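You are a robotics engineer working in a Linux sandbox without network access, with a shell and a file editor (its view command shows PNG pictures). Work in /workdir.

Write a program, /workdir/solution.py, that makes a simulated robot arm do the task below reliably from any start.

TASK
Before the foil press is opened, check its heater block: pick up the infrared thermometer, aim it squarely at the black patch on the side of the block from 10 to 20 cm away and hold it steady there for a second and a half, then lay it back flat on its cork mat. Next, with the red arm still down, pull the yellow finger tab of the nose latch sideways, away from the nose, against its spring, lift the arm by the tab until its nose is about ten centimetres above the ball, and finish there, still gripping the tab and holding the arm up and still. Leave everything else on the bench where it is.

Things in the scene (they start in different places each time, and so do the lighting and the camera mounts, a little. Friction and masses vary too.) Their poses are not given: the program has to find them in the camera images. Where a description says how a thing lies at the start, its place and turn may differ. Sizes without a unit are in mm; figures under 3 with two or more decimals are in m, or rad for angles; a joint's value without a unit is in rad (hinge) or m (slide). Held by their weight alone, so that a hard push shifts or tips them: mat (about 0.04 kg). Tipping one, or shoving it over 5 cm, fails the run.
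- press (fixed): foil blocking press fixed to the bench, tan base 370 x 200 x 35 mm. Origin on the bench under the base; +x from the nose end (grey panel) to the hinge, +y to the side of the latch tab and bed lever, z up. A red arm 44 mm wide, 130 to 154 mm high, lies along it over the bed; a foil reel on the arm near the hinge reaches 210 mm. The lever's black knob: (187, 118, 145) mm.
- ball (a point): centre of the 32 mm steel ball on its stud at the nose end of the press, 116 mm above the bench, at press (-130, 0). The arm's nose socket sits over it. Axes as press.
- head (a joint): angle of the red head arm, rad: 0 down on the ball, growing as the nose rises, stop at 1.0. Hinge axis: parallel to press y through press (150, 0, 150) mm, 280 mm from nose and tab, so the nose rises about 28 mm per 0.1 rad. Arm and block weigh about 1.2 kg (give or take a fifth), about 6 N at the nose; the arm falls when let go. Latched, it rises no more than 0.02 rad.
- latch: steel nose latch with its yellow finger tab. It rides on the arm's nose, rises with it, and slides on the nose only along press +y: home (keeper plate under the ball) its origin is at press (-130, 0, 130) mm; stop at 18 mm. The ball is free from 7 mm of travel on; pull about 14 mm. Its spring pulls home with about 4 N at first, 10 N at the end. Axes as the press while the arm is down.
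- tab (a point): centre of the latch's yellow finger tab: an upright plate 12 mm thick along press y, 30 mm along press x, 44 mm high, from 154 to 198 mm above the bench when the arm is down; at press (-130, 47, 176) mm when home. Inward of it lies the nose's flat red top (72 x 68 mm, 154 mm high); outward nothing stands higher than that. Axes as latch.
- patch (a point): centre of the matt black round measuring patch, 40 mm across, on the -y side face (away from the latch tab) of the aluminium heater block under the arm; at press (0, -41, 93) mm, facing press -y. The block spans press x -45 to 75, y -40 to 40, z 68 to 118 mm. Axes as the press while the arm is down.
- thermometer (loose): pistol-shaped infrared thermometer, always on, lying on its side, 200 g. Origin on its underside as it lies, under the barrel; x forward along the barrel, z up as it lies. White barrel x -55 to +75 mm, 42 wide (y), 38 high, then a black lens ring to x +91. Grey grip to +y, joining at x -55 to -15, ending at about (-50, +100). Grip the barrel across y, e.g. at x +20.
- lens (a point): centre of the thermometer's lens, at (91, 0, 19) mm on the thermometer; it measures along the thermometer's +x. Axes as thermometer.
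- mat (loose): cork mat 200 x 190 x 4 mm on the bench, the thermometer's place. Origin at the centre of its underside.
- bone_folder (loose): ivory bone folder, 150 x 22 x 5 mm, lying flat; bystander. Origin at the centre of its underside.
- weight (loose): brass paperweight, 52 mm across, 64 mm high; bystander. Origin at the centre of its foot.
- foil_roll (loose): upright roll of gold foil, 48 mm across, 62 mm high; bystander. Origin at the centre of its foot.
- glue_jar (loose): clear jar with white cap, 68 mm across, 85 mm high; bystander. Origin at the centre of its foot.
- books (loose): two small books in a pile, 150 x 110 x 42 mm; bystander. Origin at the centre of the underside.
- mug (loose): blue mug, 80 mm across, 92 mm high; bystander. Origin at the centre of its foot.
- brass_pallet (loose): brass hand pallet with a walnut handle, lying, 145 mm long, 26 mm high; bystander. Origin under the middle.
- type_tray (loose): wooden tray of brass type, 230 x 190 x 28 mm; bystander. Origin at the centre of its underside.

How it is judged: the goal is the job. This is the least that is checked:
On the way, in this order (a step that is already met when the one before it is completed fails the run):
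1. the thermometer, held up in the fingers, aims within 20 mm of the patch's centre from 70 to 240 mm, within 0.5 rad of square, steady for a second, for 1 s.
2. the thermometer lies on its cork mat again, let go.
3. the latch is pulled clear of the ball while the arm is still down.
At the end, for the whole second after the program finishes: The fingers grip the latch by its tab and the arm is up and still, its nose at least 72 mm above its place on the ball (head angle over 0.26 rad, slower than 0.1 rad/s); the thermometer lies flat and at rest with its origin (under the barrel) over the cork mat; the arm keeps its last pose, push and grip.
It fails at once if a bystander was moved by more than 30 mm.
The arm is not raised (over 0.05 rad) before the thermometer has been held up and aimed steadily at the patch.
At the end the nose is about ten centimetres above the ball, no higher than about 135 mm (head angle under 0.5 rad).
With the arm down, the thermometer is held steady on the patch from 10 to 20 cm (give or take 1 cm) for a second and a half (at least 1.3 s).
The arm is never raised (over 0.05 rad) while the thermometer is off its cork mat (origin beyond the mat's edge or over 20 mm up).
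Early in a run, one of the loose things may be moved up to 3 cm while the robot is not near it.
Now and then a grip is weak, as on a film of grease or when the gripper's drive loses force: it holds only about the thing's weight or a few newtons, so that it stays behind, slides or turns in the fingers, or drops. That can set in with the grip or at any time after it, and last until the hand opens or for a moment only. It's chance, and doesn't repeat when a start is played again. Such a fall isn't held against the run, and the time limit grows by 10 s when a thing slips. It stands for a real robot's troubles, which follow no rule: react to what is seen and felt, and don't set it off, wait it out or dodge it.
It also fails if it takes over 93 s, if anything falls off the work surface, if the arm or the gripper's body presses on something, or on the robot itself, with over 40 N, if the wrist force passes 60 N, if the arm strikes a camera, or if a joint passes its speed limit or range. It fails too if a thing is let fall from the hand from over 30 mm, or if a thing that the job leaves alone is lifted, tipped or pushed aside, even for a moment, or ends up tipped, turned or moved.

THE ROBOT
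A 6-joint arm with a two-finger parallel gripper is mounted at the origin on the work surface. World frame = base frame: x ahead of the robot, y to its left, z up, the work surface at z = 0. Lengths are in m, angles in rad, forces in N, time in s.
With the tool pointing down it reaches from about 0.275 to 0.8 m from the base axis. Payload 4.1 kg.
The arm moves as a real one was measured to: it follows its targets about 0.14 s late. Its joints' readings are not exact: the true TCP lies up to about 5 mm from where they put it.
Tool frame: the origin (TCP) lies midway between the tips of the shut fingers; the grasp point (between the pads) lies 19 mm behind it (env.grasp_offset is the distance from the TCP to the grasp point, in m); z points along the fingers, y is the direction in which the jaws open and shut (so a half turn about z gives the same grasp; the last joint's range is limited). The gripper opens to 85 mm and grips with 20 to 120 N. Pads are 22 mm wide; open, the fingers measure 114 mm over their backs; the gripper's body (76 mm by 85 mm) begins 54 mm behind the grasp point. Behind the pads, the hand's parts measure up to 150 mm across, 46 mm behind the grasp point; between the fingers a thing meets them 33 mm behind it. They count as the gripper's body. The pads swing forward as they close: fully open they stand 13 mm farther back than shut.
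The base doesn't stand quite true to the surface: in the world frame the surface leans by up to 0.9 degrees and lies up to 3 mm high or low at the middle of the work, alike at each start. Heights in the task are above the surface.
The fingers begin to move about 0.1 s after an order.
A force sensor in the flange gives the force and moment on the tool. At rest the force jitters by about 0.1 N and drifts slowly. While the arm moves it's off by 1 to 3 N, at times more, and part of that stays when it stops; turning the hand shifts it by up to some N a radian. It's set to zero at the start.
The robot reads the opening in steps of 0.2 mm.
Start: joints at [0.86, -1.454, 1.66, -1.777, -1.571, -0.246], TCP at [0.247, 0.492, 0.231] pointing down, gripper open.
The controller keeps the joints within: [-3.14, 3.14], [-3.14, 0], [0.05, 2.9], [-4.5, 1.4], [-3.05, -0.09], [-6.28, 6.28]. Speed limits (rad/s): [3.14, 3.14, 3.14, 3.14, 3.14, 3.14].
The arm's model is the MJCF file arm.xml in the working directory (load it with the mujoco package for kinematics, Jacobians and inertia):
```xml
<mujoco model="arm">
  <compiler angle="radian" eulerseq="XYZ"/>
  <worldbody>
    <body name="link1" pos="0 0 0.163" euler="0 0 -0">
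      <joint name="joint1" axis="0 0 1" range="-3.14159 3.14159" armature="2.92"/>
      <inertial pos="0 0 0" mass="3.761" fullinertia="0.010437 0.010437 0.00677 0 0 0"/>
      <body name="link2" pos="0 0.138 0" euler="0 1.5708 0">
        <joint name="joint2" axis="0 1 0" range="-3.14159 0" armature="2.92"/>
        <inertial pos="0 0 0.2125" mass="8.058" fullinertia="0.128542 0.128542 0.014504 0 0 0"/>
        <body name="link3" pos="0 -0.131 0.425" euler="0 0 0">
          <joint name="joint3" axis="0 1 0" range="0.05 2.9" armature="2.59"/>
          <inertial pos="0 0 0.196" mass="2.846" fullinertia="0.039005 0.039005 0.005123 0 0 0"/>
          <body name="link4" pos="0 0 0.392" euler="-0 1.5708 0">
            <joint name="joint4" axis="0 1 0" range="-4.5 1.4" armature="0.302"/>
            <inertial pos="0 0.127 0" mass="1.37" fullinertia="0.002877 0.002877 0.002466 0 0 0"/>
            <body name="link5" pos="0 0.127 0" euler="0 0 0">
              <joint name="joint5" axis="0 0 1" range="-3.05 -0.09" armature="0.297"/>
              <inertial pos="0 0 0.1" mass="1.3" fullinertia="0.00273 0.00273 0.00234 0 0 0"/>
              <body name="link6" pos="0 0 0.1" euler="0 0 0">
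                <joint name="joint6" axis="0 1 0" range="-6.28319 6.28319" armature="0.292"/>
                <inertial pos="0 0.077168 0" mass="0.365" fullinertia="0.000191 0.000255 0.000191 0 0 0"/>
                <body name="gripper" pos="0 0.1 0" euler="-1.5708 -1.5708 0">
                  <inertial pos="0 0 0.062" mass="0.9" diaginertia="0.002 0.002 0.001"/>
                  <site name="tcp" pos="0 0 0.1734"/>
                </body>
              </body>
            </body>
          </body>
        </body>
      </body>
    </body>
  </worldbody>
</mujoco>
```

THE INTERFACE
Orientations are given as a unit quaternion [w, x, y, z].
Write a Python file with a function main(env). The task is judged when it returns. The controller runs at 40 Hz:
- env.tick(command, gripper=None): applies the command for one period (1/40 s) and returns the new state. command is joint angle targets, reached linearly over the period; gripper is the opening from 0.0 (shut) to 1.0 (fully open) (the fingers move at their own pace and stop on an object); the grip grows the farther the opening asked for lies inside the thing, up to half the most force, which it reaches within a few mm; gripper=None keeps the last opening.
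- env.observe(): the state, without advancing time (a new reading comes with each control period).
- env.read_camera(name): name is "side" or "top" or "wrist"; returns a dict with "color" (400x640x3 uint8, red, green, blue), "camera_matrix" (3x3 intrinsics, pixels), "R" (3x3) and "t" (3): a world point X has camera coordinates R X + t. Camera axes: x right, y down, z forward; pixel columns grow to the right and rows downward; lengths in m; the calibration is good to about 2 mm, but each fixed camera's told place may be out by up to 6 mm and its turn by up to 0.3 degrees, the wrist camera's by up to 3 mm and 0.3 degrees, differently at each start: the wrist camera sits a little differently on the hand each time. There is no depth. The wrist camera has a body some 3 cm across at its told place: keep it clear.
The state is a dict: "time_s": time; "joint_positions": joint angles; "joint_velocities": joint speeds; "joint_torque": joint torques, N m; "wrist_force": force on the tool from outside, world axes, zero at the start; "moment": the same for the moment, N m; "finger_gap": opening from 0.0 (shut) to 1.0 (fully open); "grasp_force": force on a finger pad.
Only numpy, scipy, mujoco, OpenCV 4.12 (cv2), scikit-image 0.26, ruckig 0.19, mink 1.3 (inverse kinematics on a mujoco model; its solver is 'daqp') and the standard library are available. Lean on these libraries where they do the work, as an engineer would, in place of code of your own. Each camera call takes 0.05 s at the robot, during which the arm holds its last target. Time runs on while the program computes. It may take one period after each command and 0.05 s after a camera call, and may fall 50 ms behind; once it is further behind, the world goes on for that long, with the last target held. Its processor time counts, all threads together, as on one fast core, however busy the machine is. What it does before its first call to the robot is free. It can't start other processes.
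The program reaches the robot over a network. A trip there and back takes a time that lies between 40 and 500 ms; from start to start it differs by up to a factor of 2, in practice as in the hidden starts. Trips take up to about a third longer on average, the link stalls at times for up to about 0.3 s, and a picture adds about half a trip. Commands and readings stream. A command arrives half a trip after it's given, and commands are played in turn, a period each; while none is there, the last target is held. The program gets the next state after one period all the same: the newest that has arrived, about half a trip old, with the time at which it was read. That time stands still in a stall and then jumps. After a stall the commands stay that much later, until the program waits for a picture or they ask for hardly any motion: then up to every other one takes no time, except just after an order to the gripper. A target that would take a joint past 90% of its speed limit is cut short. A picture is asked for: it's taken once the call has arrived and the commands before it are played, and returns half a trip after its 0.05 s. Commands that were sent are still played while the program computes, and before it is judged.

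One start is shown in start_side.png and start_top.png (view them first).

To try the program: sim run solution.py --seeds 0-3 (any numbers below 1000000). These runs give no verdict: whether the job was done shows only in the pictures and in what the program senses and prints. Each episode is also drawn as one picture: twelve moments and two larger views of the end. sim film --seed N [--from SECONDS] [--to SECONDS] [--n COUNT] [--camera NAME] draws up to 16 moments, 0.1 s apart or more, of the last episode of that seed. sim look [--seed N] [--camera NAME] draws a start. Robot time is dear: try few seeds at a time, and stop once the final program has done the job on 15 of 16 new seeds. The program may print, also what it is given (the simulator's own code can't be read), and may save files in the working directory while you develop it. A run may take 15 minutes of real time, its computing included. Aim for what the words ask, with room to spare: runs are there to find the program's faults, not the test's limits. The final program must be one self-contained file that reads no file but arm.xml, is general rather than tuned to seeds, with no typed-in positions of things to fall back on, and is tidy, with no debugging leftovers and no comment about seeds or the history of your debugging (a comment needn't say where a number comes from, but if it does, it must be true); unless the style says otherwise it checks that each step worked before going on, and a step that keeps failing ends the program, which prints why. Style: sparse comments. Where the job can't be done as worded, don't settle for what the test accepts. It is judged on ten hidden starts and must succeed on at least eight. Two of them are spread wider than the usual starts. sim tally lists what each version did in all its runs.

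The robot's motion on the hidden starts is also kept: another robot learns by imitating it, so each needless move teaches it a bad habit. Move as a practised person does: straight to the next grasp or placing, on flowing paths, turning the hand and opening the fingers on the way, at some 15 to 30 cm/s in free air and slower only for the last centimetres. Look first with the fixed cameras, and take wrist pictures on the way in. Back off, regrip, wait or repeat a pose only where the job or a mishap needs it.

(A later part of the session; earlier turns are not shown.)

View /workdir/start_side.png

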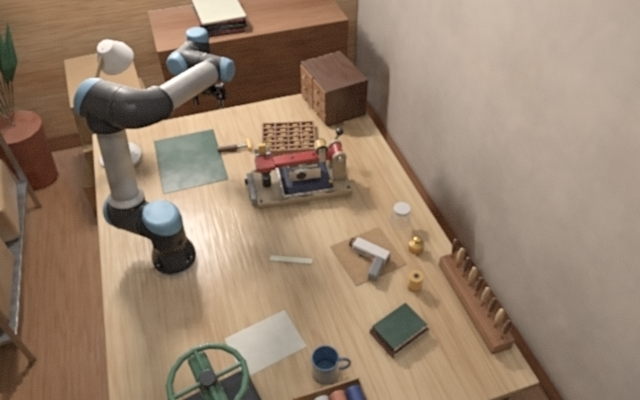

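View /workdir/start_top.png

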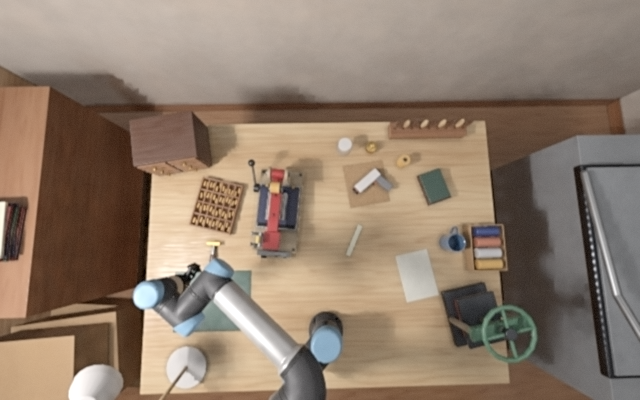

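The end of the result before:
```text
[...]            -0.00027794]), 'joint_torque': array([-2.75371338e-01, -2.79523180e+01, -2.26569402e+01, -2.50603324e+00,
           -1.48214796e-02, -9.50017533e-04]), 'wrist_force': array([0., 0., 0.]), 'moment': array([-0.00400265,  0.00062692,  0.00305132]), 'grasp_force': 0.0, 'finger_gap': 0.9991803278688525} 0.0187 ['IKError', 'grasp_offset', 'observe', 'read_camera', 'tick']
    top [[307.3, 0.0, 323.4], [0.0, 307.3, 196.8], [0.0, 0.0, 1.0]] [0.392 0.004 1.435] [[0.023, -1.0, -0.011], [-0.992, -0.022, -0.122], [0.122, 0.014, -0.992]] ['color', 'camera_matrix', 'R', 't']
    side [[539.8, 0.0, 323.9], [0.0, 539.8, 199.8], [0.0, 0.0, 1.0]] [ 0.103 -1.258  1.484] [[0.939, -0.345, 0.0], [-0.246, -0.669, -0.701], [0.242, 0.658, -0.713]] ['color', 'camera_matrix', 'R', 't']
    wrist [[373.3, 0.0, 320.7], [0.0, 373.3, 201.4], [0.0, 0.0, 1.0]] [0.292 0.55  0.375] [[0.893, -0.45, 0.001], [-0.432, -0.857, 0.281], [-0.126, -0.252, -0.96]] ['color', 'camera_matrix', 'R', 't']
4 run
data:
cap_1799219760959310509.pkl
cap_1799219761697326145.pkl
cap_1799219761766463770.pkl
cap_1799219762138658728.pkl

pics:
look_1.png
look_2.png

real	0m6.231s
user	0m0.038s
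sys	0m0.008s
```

```bash
cd /workdir; for s in $(seq 0 23); do sim look --seed $s --camera top >/dev/null; done; for s in $(seq 0 23); do sim look --seed $s --camera side >/dev/null; done; ls pics | wc -l
cat > dev/m.py <<'E'
import cv2,numpy as np
ims=[cv2.imread(f'pics/look_{3+i}.png')[100:330,130:510] for i in range(24)]
cv2.imwrite('dev/tops.png',np.vstack([np.hstack(ims[i*4:i*4+4]) for i in range(6)]))
ims=[cv2.imread(f'pics/look_{27+i}.png')[100:380,140:520] for i in range(24)]
cv2.imwrite('dev/sides.png',np.vstack([np.hstack(ims[i*4:i*4+4]) for i in range(6)]))
E
python dev/m.py
```

View /workdir/dev/tops.png

View /workdir/dev/sides.png

```text
50
```

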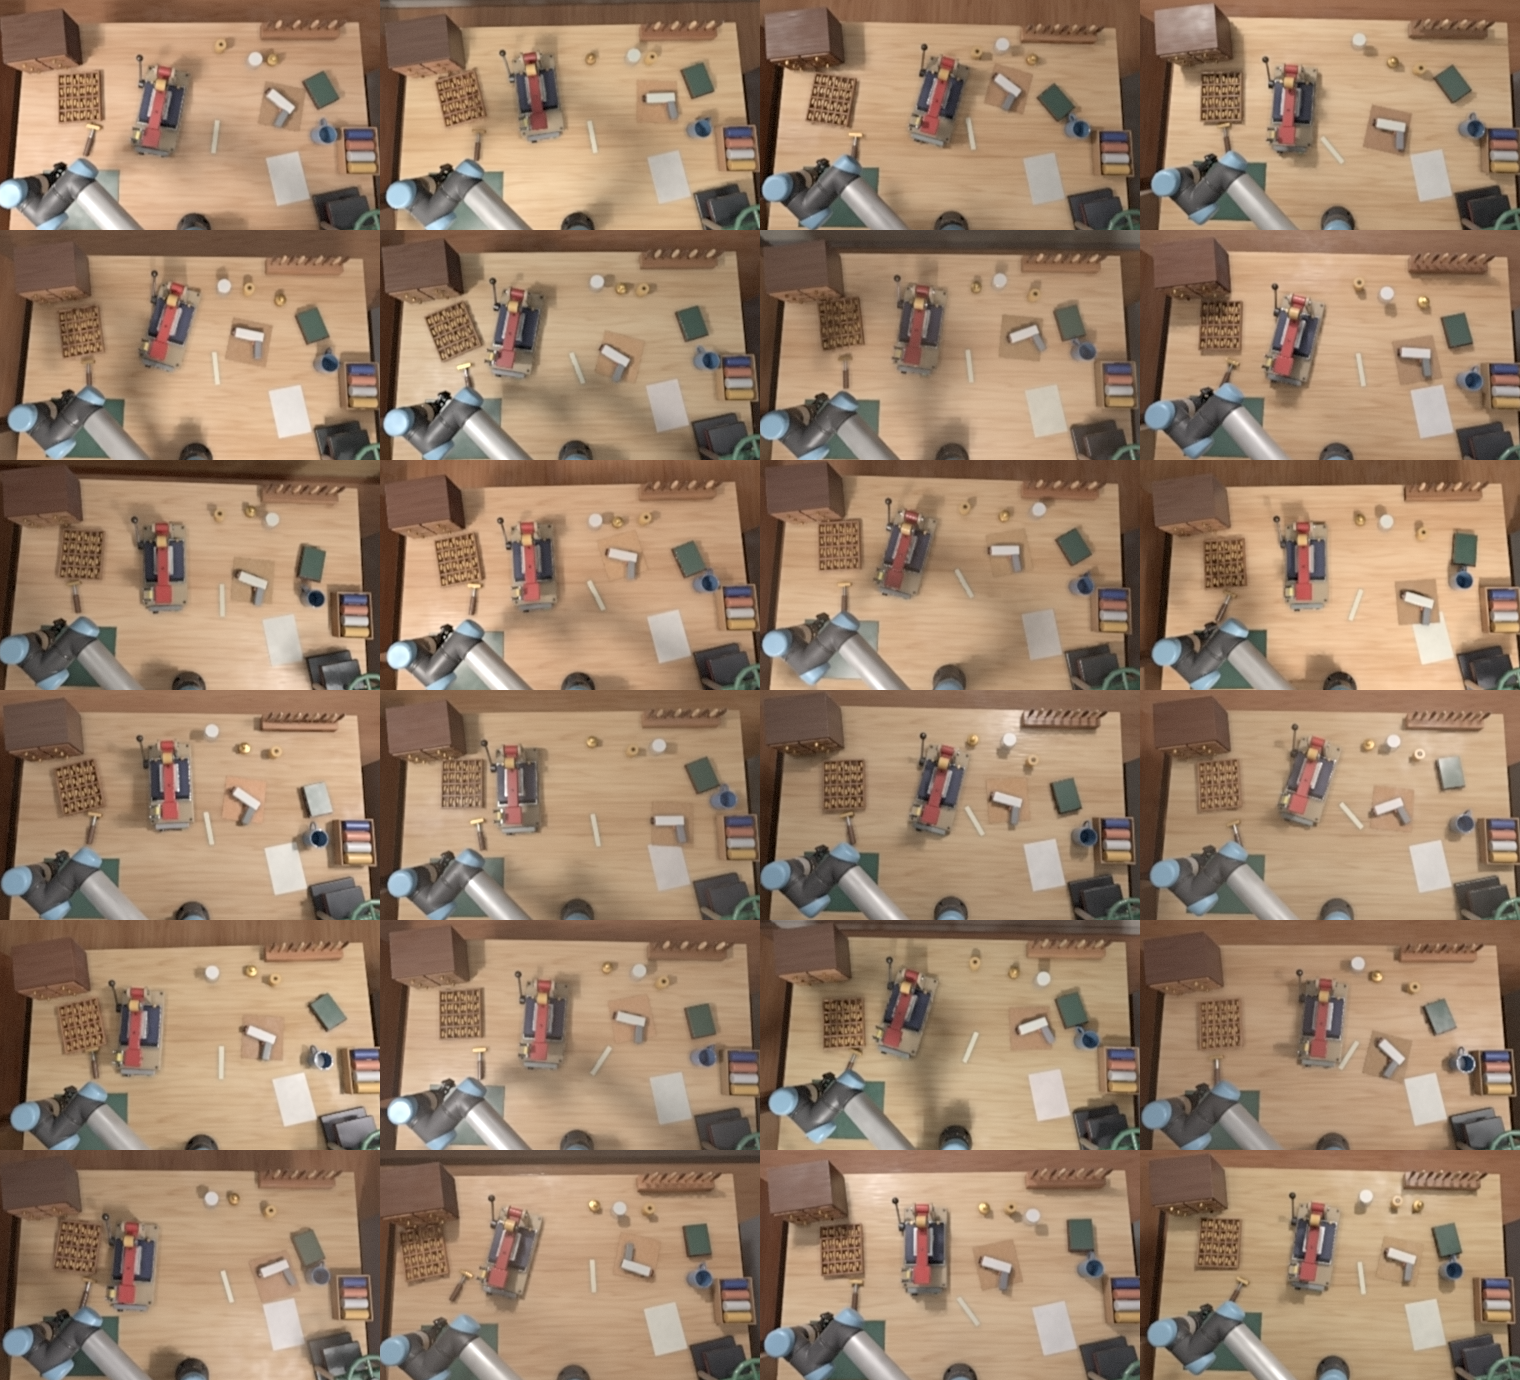

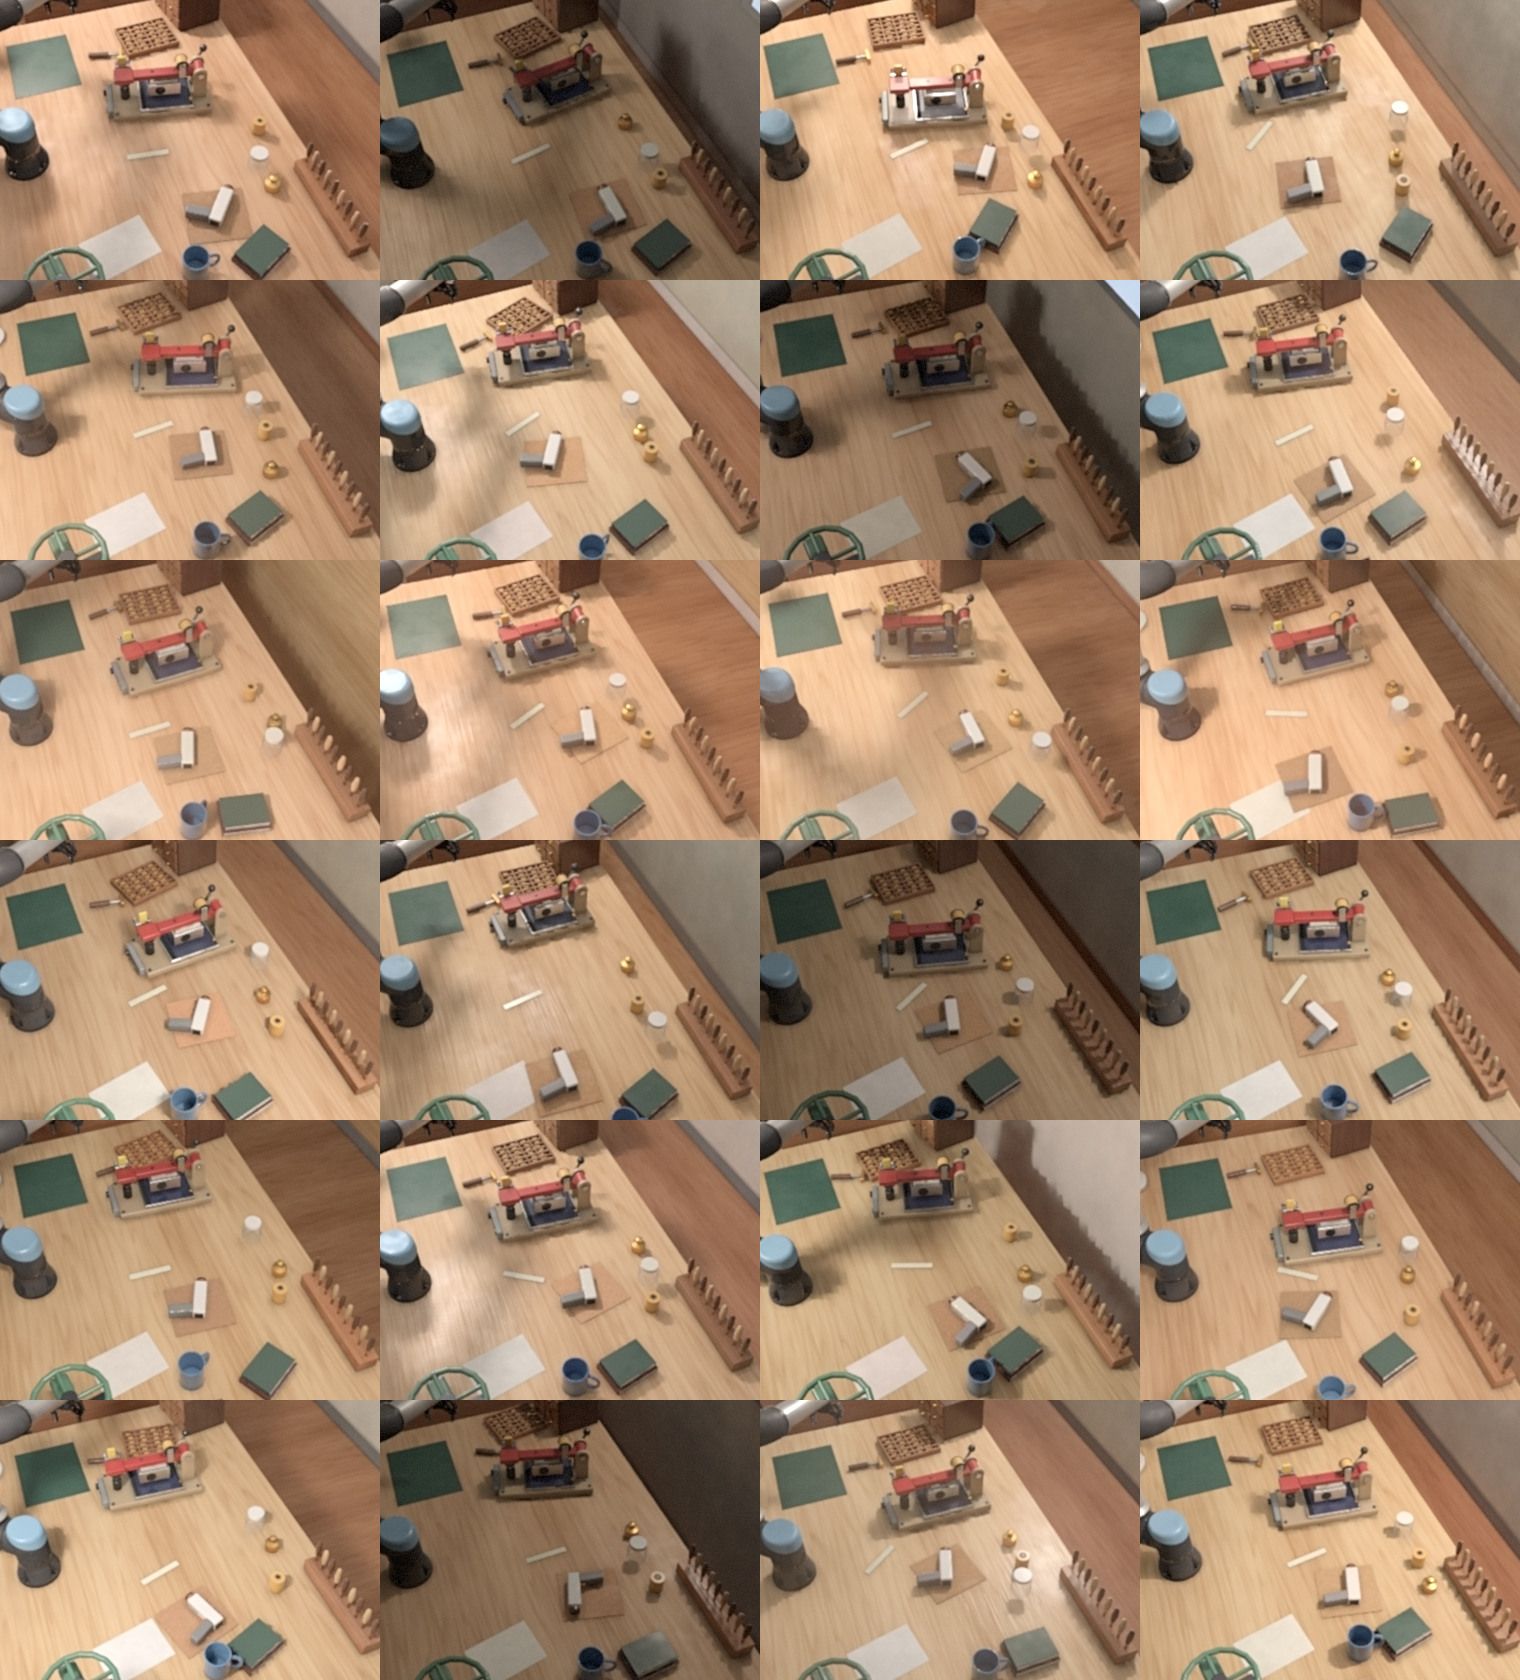

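```bash
cd /workdir; cat > dev/m.py <<'E'
import cv2,numpy as np,pickle,glob
def rect(c,x0,x1,y0,y1,z,res):
    xs=np.arange(x1,x0,-res); ys=np.arange(y1,y0,-res)
    X,Y=np.meshgrid(xs,ys,indexing='ij')
    P=np.stack([X,Y,0*X+z],-1)@c['R'].T+c['t']; u=P@c['camera_matrix'].T; u=(u[...,:2]/u[...,2:]).astype('f4')
    return cv2.remap(c['color'][...,::-1].copy(),u[...,0],u[...,1],cv2.INTER_CUBIC)
rows=[]
for f in sorted(glob.glob('data/cap*'))[:4]:
    d=pickle.load(open(f,'rb'))
    rows.append(np.hstack([rect(d[n],.25,.8,-.45,.45,.154,.001) for n in('top','side')]))
cv2.imwrite('dev/a.png',np.vstack(rows[:3]))
E
python dev/m.py
```

View /workdir/dev/a.png

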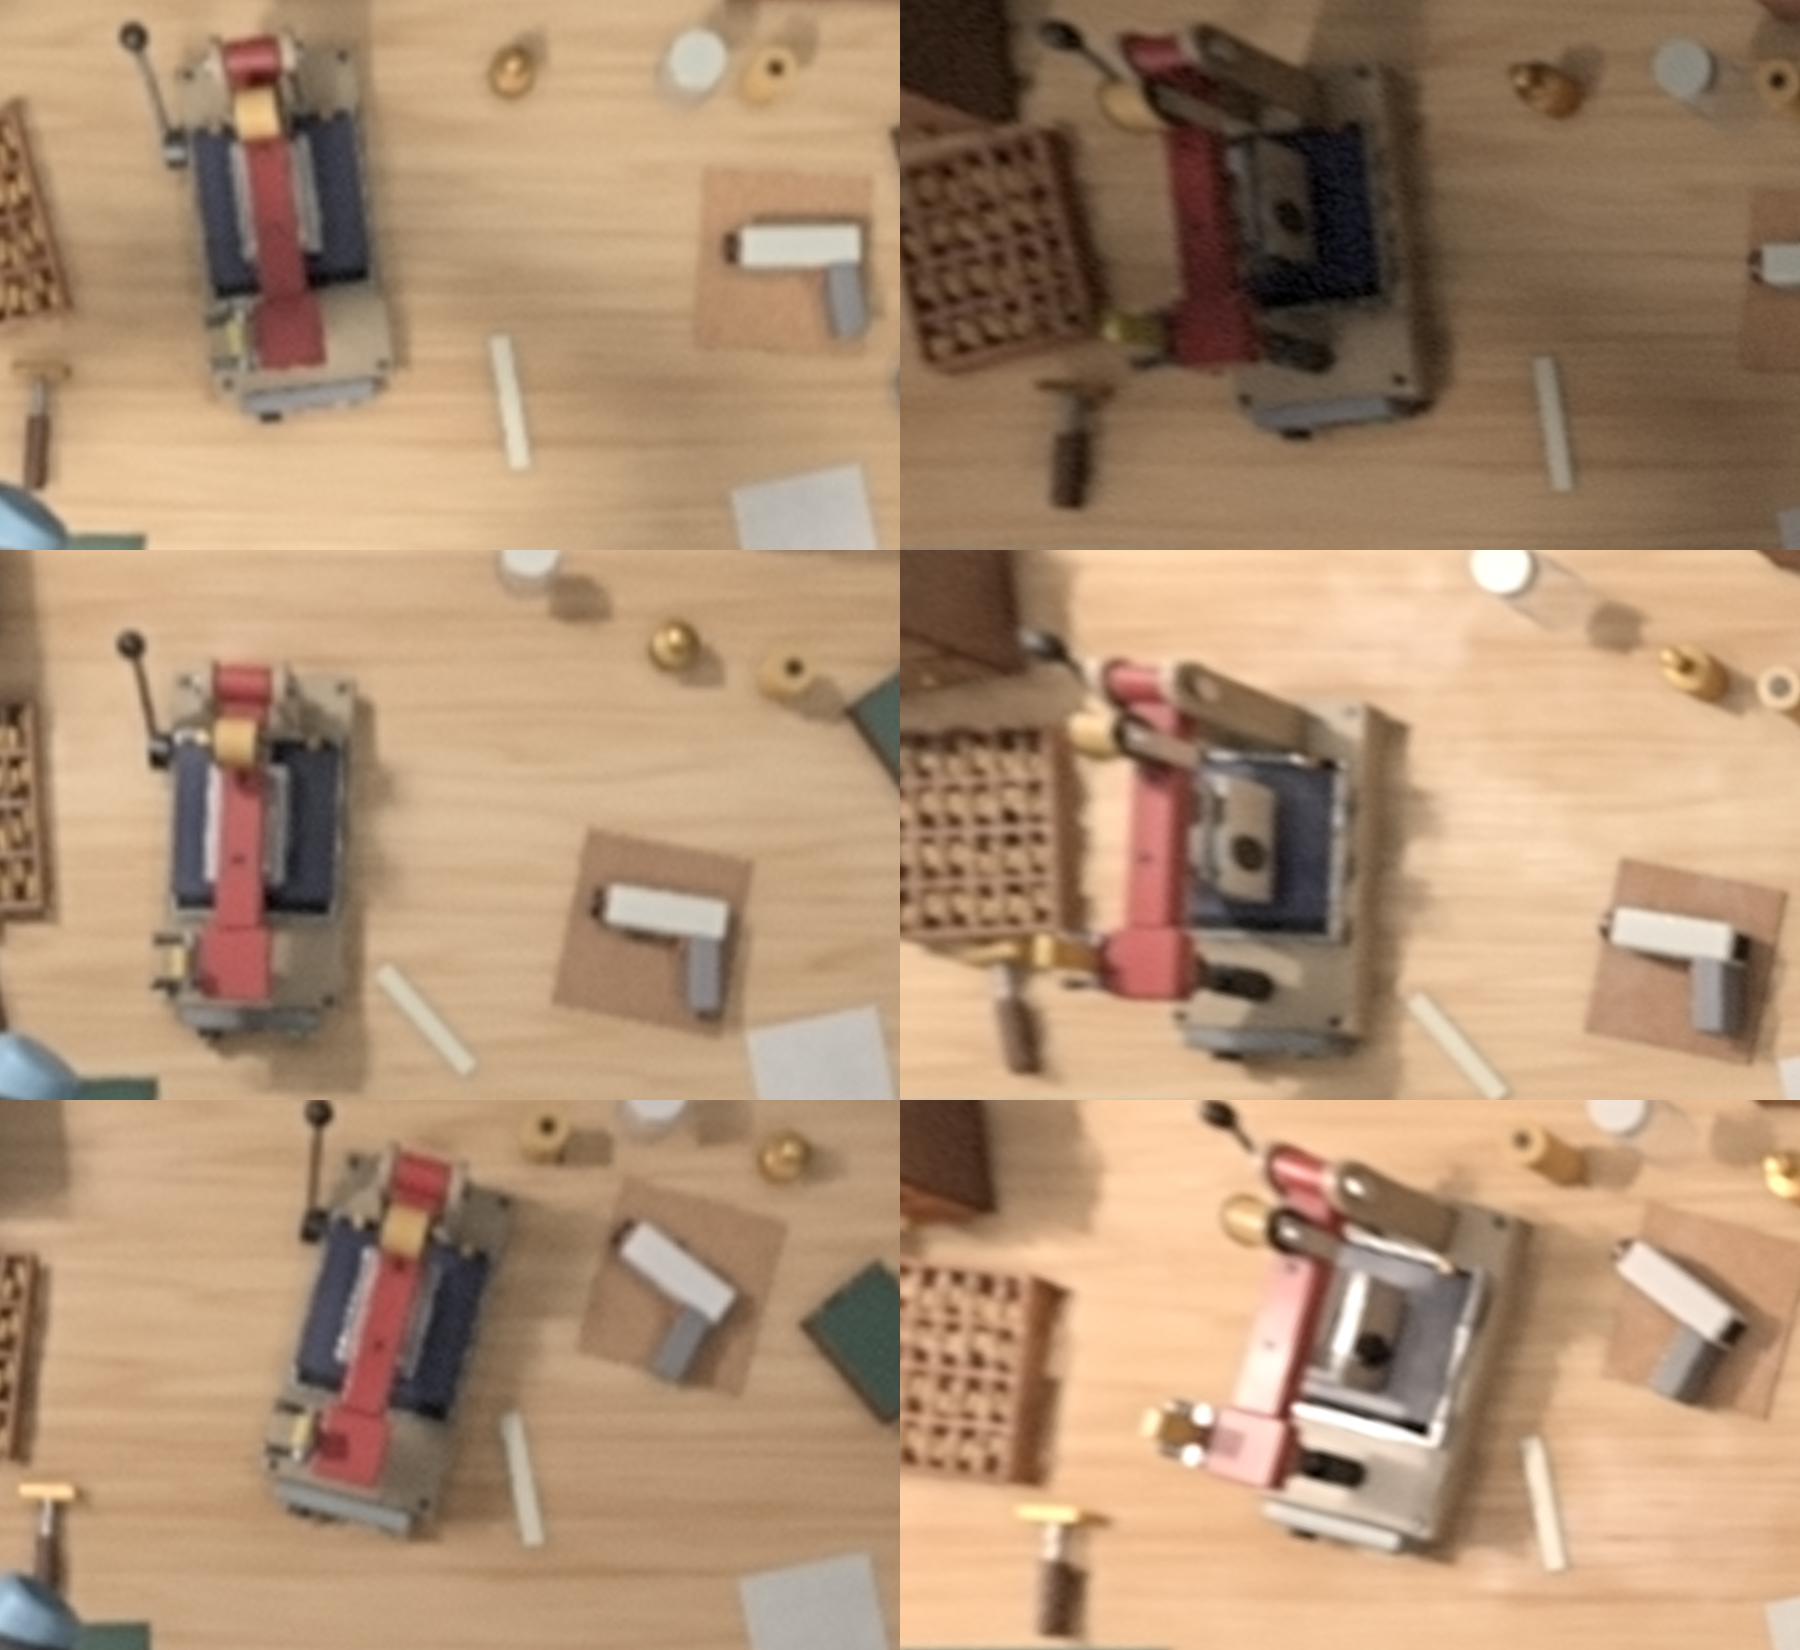

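```bash
cd /workdir; cat > dev/survey.py <<'E'
import pickle, time, numpy as np, mujoco, mink
from scipy.spatial.transform import Rotation as Rot, Slerp
m=mujoco.MjModel.from_xml_path('arm.xml'); cfg=mink.Configuration(m); task=mink.FrameTask('tcp','site',1.,1.)
def fk(q):
    cfg.update(q); return cfg.get_transform_frame_to_world('tcp','site').as_matrix()
def ik(T,q):
    cfg.update(q); task.set_target(mink.SE3.from_matrix(T))
    for i in range(3): cfg.integrate_inplace(mink.solve_ik(cfg,[task],1.,'daqp',1e-9,limits=[]),1.)
    return cfg.q.copy()
def down(yaw,tilt=0): return (Rot.from_euler('z',yaw)*Rot.from_euler('y',tilt)*Rot.from_euler('x',np.pi)).as_matrix()
def main(env):
    s=env.observe(); q=s['joint_positions']; out=[]
    T=fk(q); print(T.round(3)); c=env.read_camera('wrist')
    W=np.eye(4); W[:3,:3]=c['R'].T; W[:3,3]=-c['R'].T@c['t']; print((np.linalg.inv(T)@W).round(4))
    def go(p,R,dur,g=None):
        nonlocal q
        T0=fk(q); sl=Slerp([0,1],Rot.from_matrix([T0[:3,:3],R])); n=int(dur*40)
        for i in range(1,n+1):
            u=i/n; u=u**3*(10-15*u+6*u*u); T=np.eye(4); T[:3,:3]=sl(u).as_matrix(); T[:3,3]=T0[:3,3]*(1-u)+np.array(p)*u
            q=ik(T,q); env.tick(q,g)
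        for i in range(8): env.tick(q)
        c=env.read_camera('wrist'); c['s']=env.observe(); out.append(c); print(q.round(2))
    y0=np.arctan2(T[1,0],T[0,0])
    for n in('top','side'): out.append(env.read_camera(n))
    go([.36,.2,.27],down(y0),1.6)
    go([.36,.2,.27],down(y0+1.1),1.2)
    go([.50,.18,.3],down(y0+1.1),1.2)
    go([.45,-.02,.22],down(y0,0),1.6)
    go([.45,-.02,.22],down(-np.pi/2,0)@Rot.from_euler('x',0).as_matrix(),1.6,0.5)
    go([.5,-.3,.2],down(y0),1.6,0.)
    go([.5,-.3,.13],down(y0+1),1.2,1.)
    pickle.dump(out,open('/workdir/data/survey.pkl','wb'))
E
sim run dev/survey.py --seeds 3; cat > dev/m.py <<'E'
import cv2,numpy as np,pickle
o=pickle.load(open('data/survey.pkl','rb')); ims=[c['color'][...,::-1] for c in o[1:]]
cv2.imwrite('dev/a.png',np.vstack([np.hstack(ims[i*2:i*2+2]) for i in range(4)]))
E
python dev/m.py
```

View /workdir/dev/a.png

```text
seed 3: ran (14.53 s)
  peaks (forces smoothed over 0.04 s; joint_speed as a share of its limit): {'wrist_N': 1.71, 'joint_speed': 0.89}
  printed:
    [[ 0.448  0.894 -0.     0.247]
     [ 0.894 -0.448  0.     0.492]
     [-0.    -0.    -1.     0.231]
     [ 0.     0.     0.     1.   ]]
    [[-1.600e-03 -9.596e-01 -2.812e-01  7.250e-02]
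     [ 1.000e+00 -1.800e-03  5.000e-04  1.430e-02]
     [-1.000e-03 -2.812e-01  9.596e-01 -1.435e-01]
     [ 0.000e+00  0.000e+00  0.000e+00  1.000e+00]]
    [ 0.18 -1.81  1.89 -1.65 -1.57 -0.93]
    [ 0.18 -1.81  1.89 -1.65 -1.57 -2.03]
    [ 0.09 -1.52  1.55 -1.61 -1.57 -2.12]
    [-0.35 -1.69  1.93 -1.81 -1.57 -1.45]
    [-0.35 -1.69  1.93 -1.81 -1.57  1.22]
    [-0.77 -1.36  1.63 -1.84 -1.57 -1.88]
    [-0.77 -1.3   1.75 -2.02 -1.57 -2.88]
seed 3 drawn, picture: /workdir/pics/film_5_3.png
1 run
```

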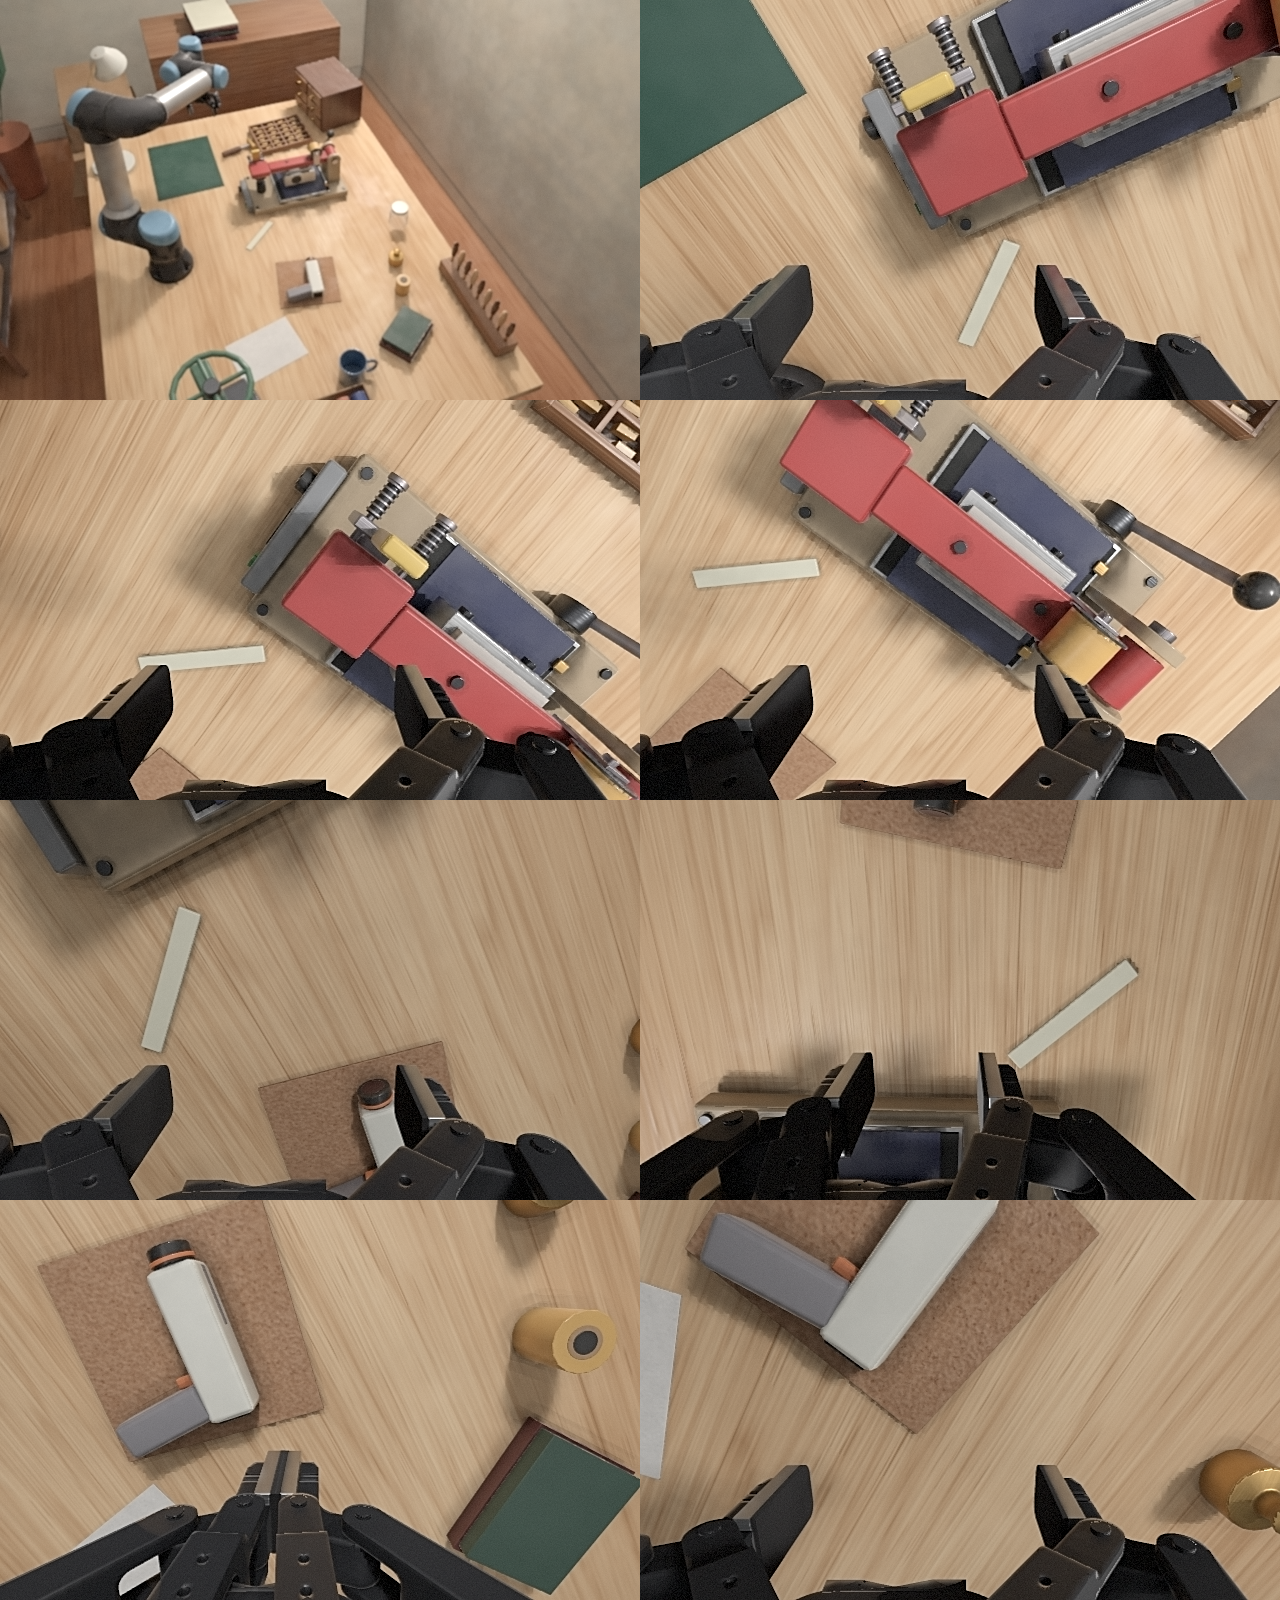

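```bash
cd /workdir; cat > dev/util.py <<'E'
import cv2,numpy as np,pickle,glob
def rectf(c,pose,x0,x1,y0,y1,z,res,grid=.02):
    xs=np.arange(x0,x1,res); ys=np.arange(y1,y0,-res)
    X,Y=np.meshgrid(xs,ys); cs,sn=np.cos(pose[2]),np.sin(pose[2])
    P=np.stack([pose[0]+cs*X-sn*Y,pose[1]+sn*X+cs*Y,0*X+z],-1)@c['R'].T+c['t']; u=P@c['camera_matrix'].T; u=(u[...,:2]/u[...,2:]).astype('f4')
    im=cv2.remap(c['color'][...,::-1].copy(),u[...,0],u[...,1],cv2.INTER_CUBIC)
    if grid:
        o=im.copy()
        for x in np.arange(np.ceil(x0/grid)*grid,x1,grid):
            k=int(round((x-x0)/res)); cv2.line(o,(k,0),(k,9999),(0,255,0),1); cv2.putText(im,'%d'%round(x*1e3),(k,12),0,.35,(0,0,0))
        for y in np.arange(np.ceil(y0/grid)*grid,y1,grid):
            k=int(round((y1-y)/res)); cv2.line(o,(0,k),(9999,k),(0,255,0),1); cv2.putText(im,'%d'%round(y*1e3),(0,k),0,.35,(0,0,0))
        im=cv2.addWeighted(im,.75,o,.25,0)
    return im
def back(c,u,v,z):
    o=-c['R'].T@c['t']; d=c['R'].T@np.linalg.solve(c['camera_matrix'],[u,v,1]); return o+d*(z-o[2])/d[2]
E
cat > dev/m.py <<'E'
from util import *
o=pickle.load(open('data/survey.pkl','rb'))
a=back(o[3],347,195,.154); b=back(o[4],319,147,.154); b2=back(o[4],400,209,.154); print(a,b,b2, back(o[2],469,89,.154),back(o[2],593,30,.154),back(o[3],457,282,.154), back(o[4],615,190,.145))
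yaw=np.arctan2(*(b2-a)[1::-1]); p=(a[0]+.13*np.cos(yaw),a[1]+.13*np.sin(yaw),yaw); print(p)
ims=[rectf(o[i],p,-.21,.22,-.11,.14,.154,.0005) for i in(2,3,4)]
ims2=[rectf(o[i],p,-.21,.22,-.11,.14,z,.0005) for i,z in((2,.198),(3,.198),(4,.065))]
cv2.imwrite('dev/a.png',np.hstack([np.vstack(ims),np.vstack(ims2)]))
a=back(o[7],170,64,.042); b=back(o[7],229,218,.042); print(np.linalg.norm(a-b)); yaw=np.arctan2(*(a-b)[1::-1]); c=b+(a-b)*55/130
p=(c[0],c[1],yaw); print(p)
cv2.imwrite('dev/b.png',np.vstack([np.hstack([rectf(o[i],p,-.1,.13,-.12,.13,z,.0004,.01) for z in(.042,.023,.004)]) for i in(7,8)]))
E
python dev/m.py
```

View /workdir/dev/a.png

View /workdir/dev/b.png

```text
[0.38614613 0.22073928 0.154     ] [0.49159428 0.21328378 0.154     ] [0.57444237 0.21162761 0.154     ] [0.49450704 0.21581412 0.154     ] [0.57793355 0.21422126 0.154     ] [0.49718396 0.21546874 0.154     ] [0.71044986 0.32837954 0.145     ]
(np.float64(0.5159941932937679), np.float64(0.2144559257815403), np.float64(-0.048352366858011496))
0.1287124577426273
(np.float64(0.43926026586860834), np.float64(-0.24435653074919955), np.float64(1.3852799565500276))
```

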